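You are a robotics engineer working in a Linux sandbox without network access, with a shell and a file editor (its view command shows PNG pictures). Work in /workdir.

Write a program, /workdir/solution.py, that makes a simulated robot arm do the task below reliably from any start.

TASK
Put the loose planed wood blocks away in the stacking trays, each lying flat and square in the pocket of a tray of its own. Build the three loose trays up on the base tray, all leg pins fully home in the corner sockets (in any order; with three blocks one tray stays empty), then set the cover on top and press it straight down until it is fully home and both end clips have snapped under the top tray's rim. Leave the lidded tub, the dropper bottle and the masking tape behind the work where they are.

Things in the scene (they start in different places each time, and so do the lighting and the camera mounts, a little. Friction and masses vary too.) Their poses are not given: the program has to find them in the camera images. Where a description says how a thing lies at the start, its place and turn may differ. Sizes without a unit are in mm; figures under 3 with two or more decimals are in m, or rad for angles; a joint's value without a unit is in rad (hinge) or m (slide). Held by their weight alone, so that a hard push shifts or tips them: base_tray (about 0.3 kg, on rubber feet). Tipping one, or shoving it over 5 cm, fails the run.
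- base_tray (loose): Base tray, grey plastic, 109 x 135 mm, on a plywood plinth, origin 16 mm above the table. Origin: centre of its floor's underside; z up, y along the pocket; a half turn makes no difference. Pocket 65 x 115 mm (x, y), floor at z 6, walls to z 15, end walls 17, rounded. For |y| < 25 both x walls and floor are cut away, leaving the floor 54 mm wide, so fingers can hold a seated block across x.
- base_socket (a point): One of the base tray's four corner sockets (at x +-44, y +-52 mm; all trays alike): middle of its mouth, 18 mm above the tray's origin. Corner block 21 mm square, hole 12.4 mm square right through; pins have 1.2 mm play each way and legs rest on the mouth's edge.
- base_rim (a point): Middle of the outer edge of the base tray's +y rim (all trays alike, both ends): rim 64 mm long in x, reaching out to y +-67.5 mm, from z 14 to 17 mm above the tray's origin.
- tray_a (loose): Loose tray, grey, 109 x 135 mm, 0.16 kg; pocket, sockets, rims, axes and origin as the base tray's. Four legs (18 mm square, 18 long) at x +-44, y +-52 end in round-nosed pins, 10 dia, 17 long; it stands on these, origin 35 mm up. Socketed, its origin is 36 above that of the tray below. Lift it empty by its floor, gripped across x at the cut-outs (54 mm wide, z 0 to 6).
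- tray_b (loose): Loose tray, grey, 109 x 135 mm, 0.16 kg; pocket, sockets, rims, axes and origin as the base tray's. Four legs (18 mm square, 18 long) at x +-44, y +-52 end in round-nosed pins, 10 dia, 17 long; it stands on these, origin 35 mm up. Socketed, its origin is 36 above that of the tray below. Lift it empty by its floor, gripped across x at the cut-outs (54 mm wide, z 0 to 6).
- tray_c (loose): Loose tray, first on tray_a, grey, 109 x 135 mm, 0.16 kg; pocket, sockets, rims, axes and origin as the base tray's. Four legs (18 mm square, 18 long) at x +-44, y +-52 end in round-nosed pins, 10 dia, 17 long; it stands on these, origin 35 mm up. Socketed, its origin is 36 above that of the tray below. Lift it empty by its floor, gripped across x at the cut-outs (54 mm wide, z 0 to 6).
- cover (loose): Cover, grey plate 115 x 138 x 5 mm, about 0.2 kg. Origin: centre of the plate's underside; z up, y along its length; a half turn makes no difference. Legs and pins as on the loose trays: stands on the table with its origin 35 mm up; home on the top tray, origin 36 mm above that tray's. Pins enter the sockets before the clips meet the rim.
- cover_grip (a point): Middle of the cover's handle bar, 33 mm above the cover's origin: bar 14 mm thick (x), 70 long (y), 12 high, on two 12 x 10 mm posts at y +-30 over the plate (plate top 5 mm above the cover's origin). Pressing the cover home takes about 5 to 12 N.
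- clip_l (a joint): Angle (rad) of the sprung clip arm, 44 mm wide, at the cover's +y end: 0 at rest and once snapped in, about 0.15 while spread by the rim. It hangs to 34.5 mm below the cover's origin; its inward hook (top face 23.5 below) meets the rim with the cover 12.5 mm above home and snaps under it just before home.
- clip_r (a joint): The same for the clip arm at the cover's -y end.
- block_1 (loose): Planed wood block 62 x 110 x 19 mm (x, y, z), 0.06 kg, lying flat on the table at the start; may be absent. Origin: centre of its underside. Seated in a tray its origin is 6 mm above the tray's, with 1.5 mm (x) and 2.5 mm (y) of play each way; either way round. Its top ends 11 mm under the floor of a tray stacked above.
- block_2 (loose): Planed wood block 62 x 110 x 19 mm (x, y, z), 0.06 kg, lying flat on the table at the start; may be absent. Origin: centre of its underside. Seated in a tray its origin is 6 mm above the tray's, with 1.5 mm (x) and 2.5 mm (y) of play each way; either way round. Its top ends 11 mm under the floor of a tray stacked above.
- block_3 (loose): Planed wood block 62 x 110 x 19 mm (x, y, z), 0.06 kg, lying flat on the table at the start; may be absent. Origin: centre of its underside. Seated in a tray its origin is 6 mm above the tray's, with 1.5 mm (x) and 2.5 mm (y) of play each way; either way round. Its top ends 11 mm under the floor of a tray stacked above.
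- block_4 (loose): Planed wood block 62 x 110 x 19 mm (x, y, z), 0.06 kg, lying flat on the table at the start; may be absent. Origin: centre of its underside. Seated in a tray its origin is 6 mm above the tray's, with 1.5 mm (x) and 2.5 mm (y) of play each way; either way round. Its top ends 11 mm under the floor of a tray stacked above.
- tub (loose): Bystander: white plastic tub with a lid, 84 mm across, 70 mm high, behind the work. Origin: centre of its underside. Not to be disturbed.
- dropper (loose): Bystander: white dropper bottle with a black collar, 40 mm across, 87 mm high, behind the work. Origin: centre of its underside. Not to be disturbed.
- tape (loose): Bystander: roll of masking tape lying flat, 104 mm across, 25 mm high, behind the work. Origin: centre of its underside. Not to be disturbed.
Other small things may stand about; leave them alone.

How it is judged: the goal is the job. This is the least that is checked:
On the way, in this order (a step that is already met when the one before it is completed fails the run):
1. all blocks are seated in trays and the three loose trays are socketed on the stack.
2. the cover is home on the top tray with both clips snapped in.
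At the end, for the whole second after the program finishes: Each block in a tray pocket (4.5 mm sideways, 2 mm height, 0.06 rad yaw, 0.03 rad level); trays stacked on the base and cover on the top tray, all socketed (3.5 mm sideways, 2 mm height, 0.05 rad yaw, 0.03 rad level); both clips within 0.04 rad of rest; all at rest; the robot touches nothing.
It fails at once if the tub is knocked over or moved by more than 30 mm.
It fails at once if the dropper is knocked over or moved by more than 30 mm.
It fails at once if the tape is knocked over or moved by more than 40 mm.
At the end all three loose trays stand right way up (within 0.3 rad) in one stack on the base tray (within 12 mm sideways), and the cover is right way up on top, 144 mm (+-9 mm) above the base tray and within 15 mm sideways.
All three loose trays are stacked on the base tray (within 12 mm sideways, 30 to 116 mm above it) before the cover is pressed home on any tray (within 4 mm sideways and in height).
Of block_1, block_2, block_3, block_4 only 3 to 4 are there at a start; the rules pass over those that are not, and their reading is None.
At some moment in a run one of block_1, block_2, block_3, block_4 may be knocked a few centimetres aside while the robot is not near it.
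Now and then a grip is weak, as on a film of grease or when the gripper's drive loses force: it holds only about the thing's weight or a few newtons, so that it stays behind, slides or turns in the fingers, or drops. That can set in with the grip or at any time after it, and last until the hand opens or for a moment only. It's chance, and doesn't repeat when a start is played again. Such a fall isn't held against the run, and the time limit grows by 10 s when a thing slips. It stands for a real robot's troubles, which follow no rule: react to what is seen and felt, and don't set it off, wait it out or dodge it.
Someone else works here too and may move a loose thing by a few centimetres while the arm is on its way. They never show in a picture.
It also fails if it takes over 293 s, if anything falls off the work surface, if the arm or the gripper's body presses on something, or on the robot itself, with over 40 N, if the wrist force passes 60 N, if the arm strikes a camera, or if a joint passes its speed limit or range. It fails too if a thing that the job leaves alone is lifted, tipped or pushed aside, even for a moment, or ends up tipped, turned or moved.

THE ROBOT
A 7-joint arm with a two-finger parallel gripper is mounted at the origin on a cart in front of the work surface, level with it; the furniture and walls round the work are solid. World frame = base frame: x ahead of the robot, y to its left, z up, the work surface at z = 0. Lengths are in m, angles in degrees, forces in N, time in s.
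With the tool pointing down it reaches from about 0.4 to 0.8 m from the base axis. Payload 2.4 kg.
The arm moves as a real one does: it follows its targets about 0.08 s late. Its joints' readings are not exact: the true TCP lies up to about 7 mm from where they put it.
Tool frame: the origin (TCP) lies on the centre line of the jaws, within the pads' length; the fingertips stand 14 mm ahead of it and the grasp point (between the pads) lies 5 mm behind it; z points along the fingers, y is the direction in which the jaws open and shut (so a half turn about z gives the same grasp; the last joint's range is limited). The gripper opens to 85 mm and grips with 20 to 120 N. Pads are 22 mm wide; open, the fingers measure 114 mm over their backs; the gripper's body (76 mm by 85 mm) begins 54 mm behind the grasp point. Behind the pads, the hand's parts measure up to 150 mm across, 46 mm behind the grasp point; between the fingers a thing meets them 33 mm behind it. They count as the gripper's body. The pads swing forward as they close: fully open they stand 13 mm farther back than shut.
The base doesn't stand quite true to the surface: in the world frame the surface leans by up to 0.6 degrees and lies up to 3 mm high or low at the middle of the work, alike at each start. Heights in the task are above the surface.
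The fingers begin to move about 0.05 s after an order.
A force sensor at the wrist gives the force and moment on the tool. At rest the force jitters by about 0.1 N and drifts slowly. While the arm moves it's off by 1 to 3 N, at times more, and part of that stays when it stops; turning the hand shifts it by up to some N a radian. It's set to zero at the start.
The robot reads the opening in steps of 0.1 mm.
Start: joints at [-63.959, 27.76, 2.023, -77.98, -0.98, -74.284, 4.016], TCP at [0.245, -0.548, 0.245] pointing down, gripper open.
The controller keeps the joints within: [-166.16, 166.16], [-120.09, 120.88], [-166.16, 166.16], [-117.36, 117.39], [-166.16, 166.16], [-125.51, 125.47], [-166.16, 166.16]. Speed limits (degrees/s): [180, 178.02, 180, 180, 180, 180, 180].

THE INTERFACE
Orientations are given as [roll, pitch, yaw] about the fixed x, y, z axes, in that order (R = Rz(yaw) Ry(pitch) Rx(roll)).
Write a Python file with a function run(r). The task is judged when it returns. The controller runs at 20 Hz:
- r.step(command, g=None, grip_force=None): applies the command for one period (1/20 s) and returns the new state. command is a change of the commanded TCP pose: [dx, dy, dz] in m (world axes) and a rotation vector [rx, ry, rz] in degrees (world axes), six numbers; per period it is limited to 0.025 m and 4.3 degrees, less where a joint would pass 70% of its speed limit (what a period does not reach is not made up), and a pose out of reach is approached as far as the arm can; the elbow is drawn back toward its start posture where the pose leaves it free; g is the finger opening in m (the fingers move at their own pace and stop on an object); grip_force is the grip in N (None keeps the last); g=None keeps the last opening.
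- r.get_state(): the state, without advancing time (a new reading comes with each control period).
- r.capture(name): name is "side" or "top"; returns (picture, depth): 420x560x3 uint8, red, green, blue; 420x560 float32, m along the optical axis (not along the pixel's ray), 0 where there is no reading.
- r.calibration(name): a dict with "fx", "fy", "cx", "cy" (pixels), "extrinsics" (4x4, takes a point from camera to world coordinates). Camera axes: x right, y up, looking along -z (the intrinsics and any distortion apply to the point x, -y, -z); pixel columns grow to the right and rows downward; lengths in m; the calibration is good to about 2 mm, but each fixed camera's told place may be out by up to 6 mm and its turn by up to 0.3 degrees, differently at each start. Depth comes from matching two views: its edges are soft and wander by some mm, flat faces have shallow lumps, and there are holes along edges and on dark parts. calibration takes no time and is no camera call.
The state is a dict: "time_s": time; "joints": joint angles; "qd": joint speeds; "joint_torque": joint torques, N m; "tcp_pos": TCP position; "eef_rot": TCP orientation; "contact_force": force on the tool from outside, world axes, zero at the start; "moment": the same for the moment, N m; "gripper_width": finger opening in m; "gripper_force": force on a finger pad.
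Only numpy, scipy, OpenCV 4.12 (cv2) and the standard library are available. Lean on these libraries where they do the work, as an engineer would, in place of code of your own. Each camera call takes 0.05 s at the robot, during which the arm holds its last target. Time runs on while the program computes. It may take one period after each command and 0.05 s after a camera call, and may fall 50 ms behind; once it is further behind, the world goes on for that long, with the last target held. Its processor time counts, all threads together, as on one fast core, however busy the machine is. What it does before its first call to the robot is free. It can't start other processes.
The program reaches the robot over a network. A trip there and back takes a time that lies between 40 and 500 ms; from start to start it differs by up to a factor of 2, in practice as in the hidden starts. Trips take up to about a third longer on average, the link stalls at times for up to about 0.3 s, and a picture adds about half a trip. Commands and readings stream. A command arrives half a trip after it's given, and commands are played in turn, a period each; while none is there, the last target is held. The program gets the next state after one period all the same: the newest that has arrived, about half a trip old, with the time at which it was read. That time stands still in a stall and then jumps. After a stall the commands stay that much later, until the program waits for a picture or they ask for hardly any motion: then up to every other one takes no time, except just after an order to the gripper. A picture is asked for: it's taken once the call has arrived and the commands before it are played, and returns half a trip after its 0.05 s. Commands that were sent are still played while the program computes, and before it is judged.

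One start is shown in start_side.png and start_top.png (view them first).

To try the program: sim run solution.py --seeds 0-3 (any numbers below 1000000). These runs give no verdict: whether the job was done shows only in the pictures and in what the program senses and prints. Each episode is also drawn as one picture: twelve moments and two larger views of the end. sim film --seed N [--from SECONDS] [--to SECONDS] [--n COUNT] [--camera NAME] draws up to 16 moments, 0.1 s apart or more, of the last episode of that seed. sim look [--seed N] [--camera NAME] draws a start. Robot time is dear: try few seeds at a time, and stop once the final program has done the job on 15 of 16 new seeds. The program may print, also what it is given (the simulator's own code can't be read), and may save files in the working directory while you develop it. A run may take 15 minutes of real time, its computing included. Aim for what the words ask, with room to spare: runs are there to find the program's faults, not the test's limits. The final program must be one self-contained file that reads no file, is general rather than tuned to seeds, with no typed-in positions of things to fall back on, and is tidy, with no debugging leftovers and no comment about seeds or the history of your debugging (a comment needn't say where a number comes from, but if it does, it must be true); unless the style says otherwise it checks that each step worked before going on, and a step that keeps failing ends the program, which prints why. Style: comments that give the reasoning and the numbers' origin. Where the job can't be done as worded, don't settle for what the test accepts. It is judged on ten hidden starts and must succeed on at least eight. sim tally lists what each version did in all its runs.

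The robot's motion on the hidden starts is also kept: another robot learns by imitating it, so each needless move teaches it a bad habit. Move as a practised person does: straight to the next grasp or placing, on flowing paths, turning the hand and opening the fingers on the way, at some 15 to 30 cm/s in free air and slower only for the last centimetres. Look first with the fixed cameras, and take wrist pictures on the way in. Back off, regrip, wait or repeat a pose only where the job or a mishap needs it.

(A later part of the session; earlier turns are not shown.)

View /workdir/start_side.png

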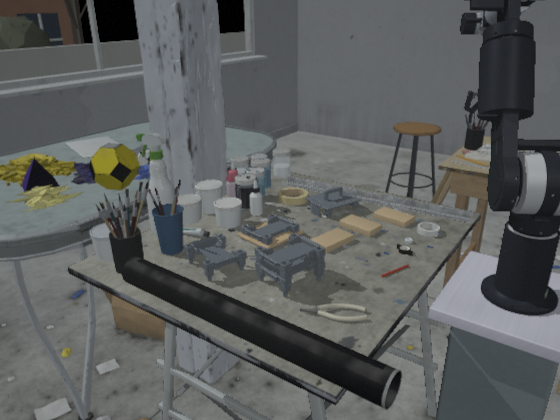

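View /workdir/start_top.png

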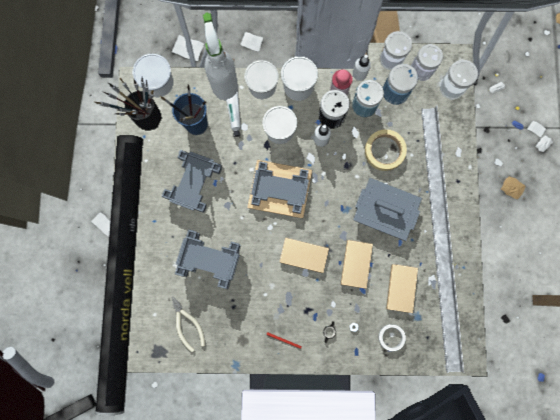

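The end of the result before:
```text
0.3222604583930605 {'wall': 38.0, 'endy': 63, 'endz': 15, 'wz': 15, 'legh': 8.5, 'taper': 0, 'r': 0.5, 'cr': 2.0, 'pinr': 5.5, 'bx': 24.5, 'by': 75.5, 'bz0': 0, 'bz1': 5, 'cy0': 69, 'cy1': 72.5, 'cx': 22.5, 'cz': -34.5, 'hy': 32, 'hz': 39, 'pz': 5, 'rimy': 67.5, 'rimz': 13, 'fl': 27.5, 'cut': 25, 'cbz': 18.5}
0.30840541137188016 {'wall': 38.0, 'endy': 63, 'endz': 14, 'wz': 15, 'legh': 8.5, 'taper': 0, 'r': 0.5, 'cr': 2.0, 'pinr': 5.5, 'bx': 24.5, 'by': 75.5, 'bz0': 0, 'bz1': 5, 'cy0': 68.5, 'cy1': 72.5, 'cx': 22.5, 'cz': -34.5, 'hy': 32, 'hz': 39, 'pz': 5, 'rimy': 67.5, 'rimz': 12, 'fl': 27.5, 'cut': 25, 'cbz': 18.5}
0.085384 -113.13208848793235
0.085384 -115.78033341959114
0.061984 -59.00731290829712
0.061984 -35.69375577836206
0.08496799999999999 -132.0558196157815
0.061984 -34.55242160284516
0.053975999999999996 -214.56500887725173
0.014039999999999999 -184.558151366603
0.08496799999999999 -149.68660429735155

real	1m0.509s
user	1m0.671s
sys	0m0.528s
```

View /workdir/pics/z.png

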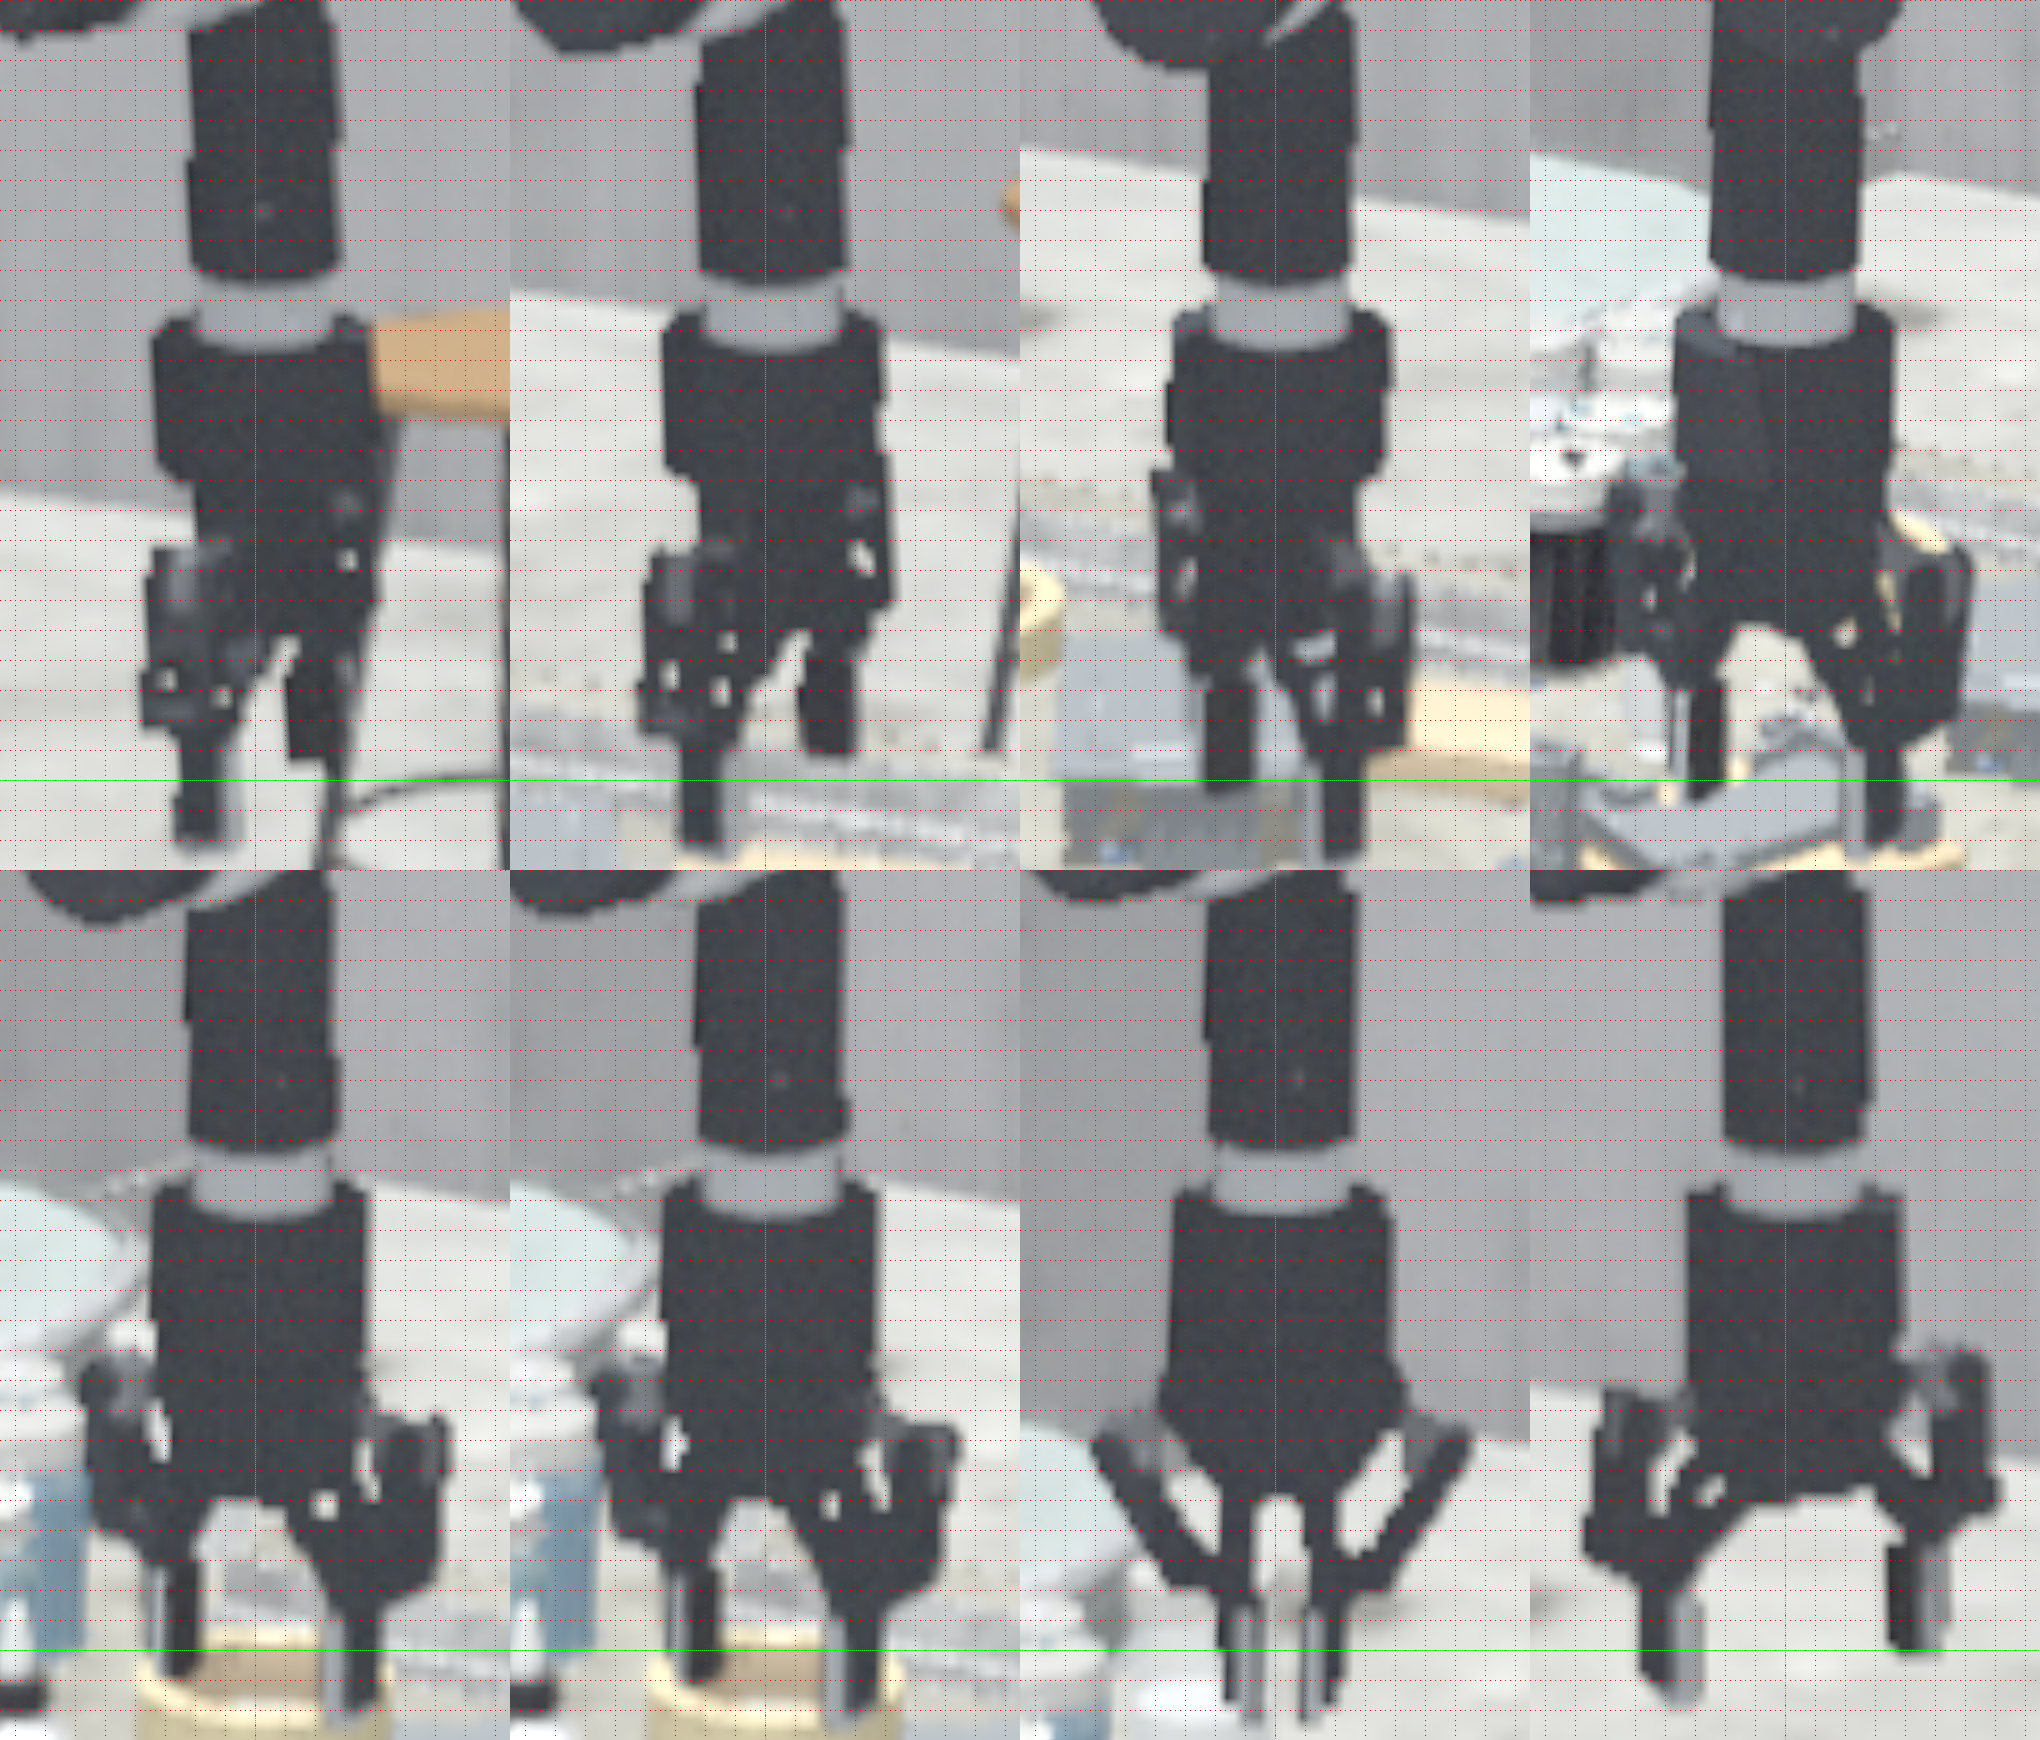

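```bash
cd /workdir; cat > ex2.py <<'E'
import numpy as np, pickle, os
from scipy.spatial.transform import Rotation as Ro
def run(r):
    s=r.get_state(); log=[]; caps=[]
    P=s['tcp_pos'].copy(); R=Ro.from_euler('xyz',s['eef_rot'],degrees=True)
    def st(d,rv=np.zeros(3),g=None):
        nonlocal P
        P=P+d; s=r.step(np.r_[d,rv],g); log.append((P,s)); return s
    def go(p,yaw,g=None,v=.25,w=6):
        nonlocal R
        R1=Ro.from_euler('xyz',[180,0,yaw],degrees=True); rv=(R1*R.inv()).as_rotvec(degrees=True); d=np.array(p)-P
        n=int(max(np.linalg.norm(d)/v*1.5,np.linalg.norm(rv)/70*1.5,.4)*20)
        t=np.linspace(0,1,n+1); u=3*t**2-2*t**3
        for a in np.diff(u): st(d*a,rv*a,g)
        R=R1
        for i in range(w): st(np.zeros(3))
    def cap(): caps.append((r.capture('top'),r.capture('side'),r.get_state(),len(log)))
    cap(); marks=[]
    for p,y,g in [((.45,-.115),0+90,.0),((.56,.17),-40,.03),((.37,.22),30,.062)]:
        go((*p,.13),y,g,w=0); go((*p,.022),y); f0=log[-1][1]['contact_force']; a=len(log)
        for i in range(120):
            s=st(np.array([0,0,-.0003]))
            if s['contact_force'][2]-f0[2]>6: break
        for i in range(8): st(np.zeros(3))
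        cap()
        if g==0:
            for i in range(12): st(np.array([.0002,0,0]))
            for i in range(8): st(np.zeros(3))
            for i in range(12): st(np.array([0,.0002,0]))
            for i in range(8): st(np.zeros(3))
        marks.append((a,len(log)))
        go((*p,.13),y,w=0)
    pickle.dump(dict(log=log,caps=caps,marks=marks,top=r.calibration('top'),side=r.calibration('side')),open('data/ex2.pkl','wb'))
E
sim run ex2.py --seeds 0; python3 - <<'E'
import pickle,numpy as np
np.set_printoptions(precision=2,suppress=True,linewidth=170)
d=pickle.load(open('data/ex2.pkl','rb'))
for j,(a,b) in enumerate(d['marks']):
    print()
    for i,(P,s) in enumerate(d['log'][a-6:b]):
        if j==0 or i>b-a-12: print(round(s['time_s'],3),P*1e3,s['tcp_pos']*1e3,s['contact_force'],s['moment'])
E
```

```text
seed 0: ran (25.04 s)
  peaks (forces smoothed over 0.04 s; joint_speed as a share of its limit): {'wrist_N': 32.39, 'joint_speed': 0.45}
seed 0 drawn, picture: /workdir/pics/film_8_0.png
1 run

4.392 [ 450. -115.   22.] [ 450.86 -115.6    46.24] [-1.74 -2.16 -0.8 ] [-0.08  0.05  0.02]
4.442 [ 450. -115.   22.] [ 450.37 -115.61   35.61] [-1.16 -2.91 -1.04] [-0.09  0.04  0.04]
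4.492 [ 450. -115.   22.] [ 449.88 -115.75   27.56] [-1.09 -2.31 -1.62] [-0.1   0.04  0.03]
4.533 [ 450. -115.   22.] [ 449.49 -115.82   23.39] [-0.89 -2.54 -1.53] [-0.1   0.03  0.03]
4.583 [ 450. -115.   22.] [ 449.06 -115.55   21.38] [-1.16 -2.84 -0.95] [-0.1   0.04  0.04]
4.633 [ 450. -115.   22.] [ 448.96 -115.25   21.43] [-1.03 -2.65 -0.07] [-0.1   0.04  0.04]
4.692 [ 450.  -115.    21.7] [ 449.09 -115.09   22.  ] [-1.51 -2.89 -0.02] [-0.09  0.07  0.02]
4.733 [ 450.  -115.    21.4] [ 449.41 -115.15   22.5 ] [-1.12 -2.89  0.2 ] [-0.09  0.05  0.04]
4.783 [ 450.  -115.    21.1] [ 449.81 -115.3    22.96] [-1.3  -2.92 -0.07] [-0.1   0.04  0.04]
4.817 [ 450.  -115.    20.8] [ 450.   -115.4    23.18] [-1.25 -2.84 -0.19] [-0.1   0.05  0.04]
4.883 [ 450.  -115.    20.5] [ 450.33 -115.56   23.6 ] [-1.26 -2.91  0.04] [-0.08  0.05  0.04]
4.933 [ 450.  -115.    20.2] [ 450.59 -115.64   23.71] [-1.1  -2.63  0.06] [-0.09  0.06  0.02]
4.983 [ 450.  -115.    19.9] [ 450.66 -115.65   23.49] [-1.11 -2.77 -0.01] [-0.11  0.05  0.03]
5.033 [ 450.  -115.    19.6] [ 450.58 -115.61   23.04] [-1.18 -2.86 -0.11] [-0.11  0.06  0.03]
5.083 [ 450.  -115.    19.3] [ 450.45 -115.55   22.49] [-1.21 -2.86 -0.15] [-0.09  0.04  0.02]
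5.142 [ 450. -115.   19.] [ 450.32 -115.49   21.87] [-1.53 -2.95 -0.39] [-0.09  0.05  0.02]
5.192 [ 450.  -115.    18.7] [ 450.24 -115.45   21.39] [-1.37 -3.12  0.01] [-0.11  0.06  0.02]
5.225 [ 450.  -115.    18.4] [ 450.2  -115.43   21.09] [-1.13 -2.98  0.04] [-0.1   0.05  0.02]
5.283 [ 450.  -115.    18.1] [ 450.16 -115.4    20.63] [-1.11 -2.93 -0.01] [-0.09  0.05  0.03]
5.333 [ 450.  -115.    17.8] [ 450.14 -115.39   20.27] [-1.22 -2.84 -0.02] [-0.1   0.06  0.02]
5.392 [ 450.  -115.    17.5] [ 450.12 -115.38   19.87] [-1.29 -2.66  0.07] [-0.1   0.03  0.03]
5.442 [ 450.  -115.    17.2] [ 450.12 -115.37   19.55] [-1.34 -2.81  0.14] [-0.08  0.05  0.03]
5.492 [ 450.  -115.    16.9] [ 450.11 -115.37   19.23] [-1.15 -2.93  0.18] [-0.1   0.04  0.03]
5.533 [ 450.  -115.    16.6] [ 450.11 -115.37   18.97] [-1.13 -2.91  0.05] [-0.1   0.06  0.03]
5.583 [ 450.  -115.    16.3] [ 450.11 -115.36   18.67] [-1.24 -2.83  0.13] [-0.09  0.06  0.04]
5.642 [ 450. -115.   16.] [ 450.1  -115.36   18.31] [-1.31 -2.8  -0.01] [-0.09  0.05  0.03]
5.692 [ 450.  -115.    15.7] [ 450.1  -115.36   18.01] [-1.2  -2.86  0.17] [-0.11  0.05  0.04]
5.733 [ 450.  -115.    15.4] [ 450.1  -115.36   17.75] [-1.01 -2.94  0.33] [-0.1   0.04  0.03]
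5.767 [ 450.  -115.    15.1] [ 450.1  -115.36   17.55] [-1.09 -2.88  0.02] [-0.09  0.04  0.03]
5.8 [ 450.  -115.    14.8] [ 450.1  -115.37   17.35] [-1.15 -2.79  0.  ] [-0.09  0.04  0.02]
5.858 [ 450.  -115.    14.5] [ 450.09 -115.37   17.  ] [-1.14 -2.75  0.07] [-0.1   0.04  0.03]
5.925 [ 450.  -115.    14.2] [ 450.1  -115.37   16.6 ] [-1.02 -2.79  0.26] [-0.1   0.04  0.02]
5.983 [ 450.  -115.    13.9] [ 450.1  -115.37   16.25] [-1.17 -2.78  0.16] [-0.09  0.05  0.03]
6.033 [ 450.  -115.    13.6] [ 450.1  -115.37   15.95] [-1.13 -2.76  0.05] [-0.1   0.05  0.04]
6.083 [ 450.  -115.    13.3] [ 450.1  -115.37   15.65] [-1.17 -2.6  -0.03] [-0.08  0.05  0.02]
6.142 [ 450. -115.   13.] [ 450.1  -115.37   15.3 ] [-1.28 -2.72  0.07] [-0.1   0.04  0.03]
6.192 [ 450.  -115.    12.7] [ 450.1  -115.37   15.  ] [-1.21 -2.85 -0.03] [-0.09  0.04  0.03]
6.242 [ 450.  -115.    12.4] [ 450.1  -115.37   14.7 ] [-1.31 -2.72 -0.02] [-0.11  0.04  0.04]
6.275 [ 450.  -115.    12.1] [ 450.1  -115.37   14.5 ] [-1.27 -2.79  0.09] [-0.09  0.05  0.02]
6.325 [ 450.  -115.    11.8] [ 450.1  -115.37   14.2 ] [-1.28 -2.9   0.22] [-0.09  0.05  0.04]
6.392 [ 450.  -115.    11.5] [ 450.1  -115.37   13.8 ] [-1.15 -2.86  0.11] [-0.1   0.05  0.04]
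6.442 [ 450.  -115.    11.2] [ 450.09 -115.37   13.5 ] [-1.27 -2.72 -0.01] [-0.09  0.05  0.03]
6.483 [ 450.  -115.    10.9] [ 450.1  -115.37   13.25] [-1.32 -2.79  0.1 ] [-0.09  0.06  0.03]
6.517 [ 450.  -115.    10.6] [ 450.09 -115.37   13.05] [-1.36 -2.91  0.04] [-0.09  0.04  0.03]
6.592 [ 450.  -115.    10.3] [ 450.13 -115.38   12.82] [-3.77 -1.15 10.59] [0.26 0.54 0.04]
6.642 [ 450.  -115.    10.3] [ 450.14 -115.38   12.81] [-4.68 -0.85 13.49] [0.34 0.72 0.06]
6.667 [ 450.  -115.    10.3] [ 450.14 -115.38   12.79] [-4.93 -0.59 15.17] [0.41 0.73 0.05]
6.742 [ 450.  -115.    10.3] [ 450.16 -115.38   12.76] [-6.74  0.43 21.4 ] [0.58 1.1  0.03]
6.783 [ 450.  -115.    10.3] [ 450.17 -115.38   12.74] [-7.75  0.98 24.85] [0.69 1.29 0.05]
6.817 [ 450.  -115.    10.3] [ 450.17 -115.37   12.74] [-7.64  0.96 24.74] [0.69 1.29 0.03]
6.883 [ 450.  -115.    10.3] [ 450.17 -115.37   12.75] [-7.67  0.78 23.61] [0.66 1.28 0.02]
6.933 [ 450.  -115.    10.3] [ 450.17 -115.37   12.75] [-7.62  0.75 23.4 ] [0.66 1.29 0.04]
6.983 [ 450.  -115.    10.3] [ 450.17 -115.37   12.74] [-7.84  0.82 23.57] [0.67 1.31 0.04]
7.567 [ 450.2 -115.    10.3] [ 450.17 -115.36   12.74] [-7.59  0.62 23.32] [0.64 1.28 0.05]
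7.608 [ 450.4 -115.    10.3] [ 450.17 -115.36   12.74] [-7.59  0.66 23.26] [0.63 1.27 0.05]
7.667 [ 450.6 -115.    10.3] [ 450.17 -115.36   12.74] [-7.58  0.66 23.11] [0.65 1.26 0.03]
7.717 [ 450.8 -115.    10.3] [ 450.18 -115.36   12.74] [-7.71  0.23 23.08] [0.56 1.32 0.04]
7.758 [ 451.  -115.    10.3] [ 450.18 -115.36   12.74] [-8.05  0.69 23.32] [0.64 1.38 0.03]
7.792 [ 451.2 -115.    10.3] [ 450.19 -115.36   12.74] [-8.3   1.   23.87] [0.68 1.41 0.04]
7.858 [ 451.4 -115.    10.3] [ 450.21 -115.36   12.73] [-8.97  1.03 24.97] [0.69 1.57 0.04]
7.917 [ 451.6 -115.    10.3] [ 450.23 -115.36   12.73] [-9.53  1.22 25.57] [0.72 1.64 0.05]
7.95 [ 451.8 -115.    10.3] [ 450.23 -115.36   12.72] [-9.76  1.11 25.84] [0.71 1.71 0.04]
8.017 [ 452.  -115.    10.3] [ 450.25 -115.35   12.72] [-10.42   1.1   26.74] [0.74 1.82 0.03]
8.067 [ 452.2 -115.    10.3] [ 450.26 -115.35   12.72] [-10.91   1.32  27.24] [0.75 1.89 0.05]
8.083 [ 452.4 -115.    10.3] [ 450.27 -115.35   12.71] [-10.93   1.33  27.38] [0.77 1.96 0.03]
8.125 [ 452.4 -115.    10.3] [ 450.28 -115.35   12.71] [-11.45   1.38  27.85] [0.79 2.02 0.04]
8.208 [ 452.4 -115.    10.3] [ 450.3  -115.35   12.71] [-12.21   1.53  28.85] [0.8  2.17 0.04]
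8.258 [ 452.4 -115.    10.3] [ 450.32 -115.35   12.7 ] [-12.45   1.52  29.36] [0.82 2.24 0.05]
8.317 [ 452.4 -115.    10.3] [ 450.33 -115.34   12.7 ] [-13.04   1.69  29.94] [0.83 2.34 0.04]
8.367 [ 452.4 -115.    10.3] [ 450.34 -115.35   12.7 ] [-13.12   1.62  30.  ] [0.83 2.34 0.05]
8.408 [ 452.4 -115.    10.3] [ 450.33 -115.35   12.7 ] [-13.09   1.67  29.91] [0.86 2.34 0.04]
8.442 [ 452.4 -115.    10.3] [ 450.33 -115.34   12.7 ] [-13.11   1.66  29.83] [0.85 2.33 0.04]
8.492 [ 452.4 -115.    10.3] [ 450.33 -115.34   12.7 ] [-12.89   1.55  29.57] [0.84 2.33 0.05]
8.533 [ 452.4 -114.8   10.3] [ 450.33 -115.34   12.7 ] [-12.97   1.66  29.68] [0.83 2.32 0.06]
8.608 [ 452.4 -114.6   10.3] [ 450.33 -115.34   12.7 ] [-12.98   1.63  29.66] [0.84 2.32 0.05]
8.65 [ 452.4 -114.4   10.3] [ 450.33 -115.34   12.7 ] [-12.92   1.5   29.54] [0.82 2.32 0.04]
8.692 [ 452.4 -114.2   10.3] [ 450.34 -115.34   12.7 ] [-12.98   1.6   29.6 ] [0.83 2.34 0.05]
8.758 [ 452.4 -114.    10.3] [ 450.33 -115.33   12.7 ] [-12.81   1.05  29.17] [0.71 2.32 0.03]
8.817 [ 452.4 -113.8   10.3] [ 450.33 -115.32   12.7 ] [-12.46   0.15  27.85] [0.55 2.19 0.04]
8.867 [ 452.4 -113.6   10.3] [ 450.33 -115.31   12.7 ] [-12.06  -0.6   27.17] [0.4  2.14 0.04]
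8.9 [ 452.4 -113.4   10.3] [ 450.32 -115.3    12.7 ] [-11.89  -1.06  26.84] [0.33 2.11 0.03]
8.933 [ 452.4 -113.2   10.3] [ 450.32 -115.29   12.7 ] [-11.78  -1.48  26.4 ] [0.23 2.05 0.04]
9.017 [ 452.4 -113.    10.3] [ 450.32 -115.27   12.71] [-11.13  -2.57  25.36] [0.03 1.98 0.06]
9.058 [ 452.4 -112.8   10.3] [ 450.31 -115.27   12.71] [-10.96  -3.12  24.75] [-0.07  1.92  0.06]
9.1 [ 452.4 -112.6   10.3] [ 450.31 -115.26   12.71] [-10.7   -3.59  24.22] [-0.2   1.86  0.05]
9.158 [ 452.4 -112.6   10.3] [ 450.31 -115.25   12.71] [-10.68  -4.24  24.01] [-0.3   1.88  0.06]
9.208 [ 452.4 -112.6   10.3] [ 450.31 -115.24   12.71] [-10.7   -4.92  23.68] [-0.39  1.87  0.06]
9.267 [ 452.4 -112.6   10.3] [ 450.31 -115.22   12.71] [-10.4   -5.44  23.32] [-0.53  1.84  0.06]
9.3 [ 452.4 -112.6   10.3] [ 450.31 -115.22   12.71] [-10.46  -5.86  23.02] [-0.6   1.83  0.06]
9.367 [ 452.4 -112.6   10.3] [ 450.3  -115.22   12.71] [-10.27  -5.89  22.89] [-0.6   1.82  0.06]
9.408 [ 452.4 -112.6   10.3] [ 450.3  -115.22   12.71] [-10.61  -5.68  23.21] [-0.57  1.86  0.07]
9.45 [ 452.4 -112.6   10.3] [ 450.31 -115.22   12.71] [-10.73  -5.6   23.51] [-0.57  1.89  0.04]
9.45 [ 452.4 -112.6   10.3] [ 450.31 -115.22   12.71] [-10.73  -5.6   23.51] [-0.57  1.89  0.04]

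15.058 [560.  170.   14.8] [560.09 169.63  17.25] [-0.79  0.2   0.19] [0.   0.03 0.02]
15.108 [560.  170.   14.5] [560.09 169.63  16.95] [-0.76  0.17  0.18] [ 0.    0.04 -0.  ]
15.167 [560.  170.   14.2] [560.09 169.63  16.6 ] [-0.97  0.15  0.22] [ 0.    0.03 -0.  ]
15.192 [560.  170.   13.9] [560.09 169.63  16.45] [-0.66  0.16  0.23] [-0.01  0.04  0.  ]
15.242 [560.  170.   13.6] [560.09 169.63  16.15] [-0.61  0.15  0.15] [ 0.01  0.03 -0.02]
15.317 [560.  170.   13.3] [560.09 169.63  15.7 ] [-0.76 -0.07  0.15] [0.01 0.03 0.01]
15.358 [560. 170.  13.] [560.09 169.63  15.45] [-0.67 -0.11  0.06] [0.   0.04 0.02]
15.417 [560.  170.   12.7] [560.11 169.64  15.14] [-1.55  0.04  3.66] [0.08 0.13 0.02]
15.458 [560.  170.   12.4] [560.13 169.64  15.12] [-2.22  0.09  5.77] [0.1  0.28 0.02]
15.517 [560.  170.   12.4] [560.15 169.65  15.09] [-3.33 -0.22  7.99] [0.12 0.43 0.06]
15.558 [560.  170.   12.4] [560.16 169.66  15.07] [-3.95 -0.31 10.03] [0.12 0.54 0.05]
15.608 [560.  170.   12.4] [560.18 169.67  15.05] [-4.68 -0.31 11.99] [0.15 0.65 0.06]
15.65 [560.  170.   12.4] [560.19 169.67  15.03] [-5.18 -0.43 13.95] [0.14 0.75 0.08]
15.7 [560.  170.   12.4] [560.2  169.68  15.02] [-5.81 -0.38 15.28] [0.17 0.82 0.07]
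15.742 [560.  170.   12.4] [560.2  169.68  15.03] [-5.68 -0.44 14.69] [0.13 0.84 0.07]
15.808 [560.  170.   12.4] [560.2  169.67  15.03] [-5.65 -0.58 14.44] [0.13 0.8  0.07]
15.867 [560.  170.   12.4] [560.2  169.67  15.03] [-5.63 -0.39 14.37] [0.14 0.81 0.06]

21.5 [370. 220.  10.] [370.26 219.76  12.32] [-1.91 -1.17  0.03] [-0.04  0.06  0.02]
21.517 [370.  220.    9.7] [370.27 219.76  12.22] [-1.94 -1.25  0.19] [-0.05  0.07  0.02]
21.558 [370.  220.    9.4] [370.25 219.75  11.97] [-1.87 -1.1   0.03] [-0.05  0.06  0.01]
21.642 [370.  220.    9.1] [370.08 219.62  11.4 ] [-1.85 -1.11 -0.  ] [-0.05  0.06  0.  ]
21.692 [370.  220.    8.8] [370.04 219.59  11.08] [-1.96 -1.18  0.19] [-0.04  0.08  0.01]
21.75 [370.  220.    8.5] [370.05 219.6   10.73] [-1.84 -0.91  0.05] [-0.04  0.07  0.02]
21.775 [370.  220.    8.2] [370.06 219.6   10.58] [-1.77 -1.11  0.06] [-0.05  0.07  0.01]
21.825 [370.  220.    7.9] [370.06 219.61  10.29] [-1.59 -1.22  0.11] [-0.05  0.07  0.02]
21.883 [370.  220.    7.6] [370.06 219.62  10.1 ] [-2.94 -1.17 12.2 ] [0.34 0.47 0.04]
21.908 [370.  220.    7.6] [370.06 219.62  10.09] [-3.27 -1.23 13.31] [0.35 0.54 0.07]
21.983 [370.  220.    7.6] [370.06 219.64  10.05] [-4.34 -1.58 17.87] [0.42 0.81 0.1 ]
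22.042 [370.  220.    7.6] [370.06 219.64  10.  ] [-5.12 -1.76 23.62] [0.57 1.05 0.12]
22.083 [370.  220.    7.6] [370.06 219.65   9.97] [-5.62 -1.89 27.14] [0.64 1.19 0.16]
22.125 [370.  220.    7.6] [370.06 219.65   9.97] [-5.8  -1.9  27.59] [0.66 1.22 0.15]
22.15 [370.  220.    7.6] [370.06 219.65   9.96] [-5.92 -1.83 27.45] [0.64 1.23 0.13]
22.15 [370.  220.    7.6] [370.06 219.65   9.96] [-5.92 -1.83 27.45] [0.64 1.23 0.13]
22.15 [370.  220.    7.6] [370.06 219.65   9.96] [-5.92 -1.83 27.45] [0.64 1.23 0.13]
```

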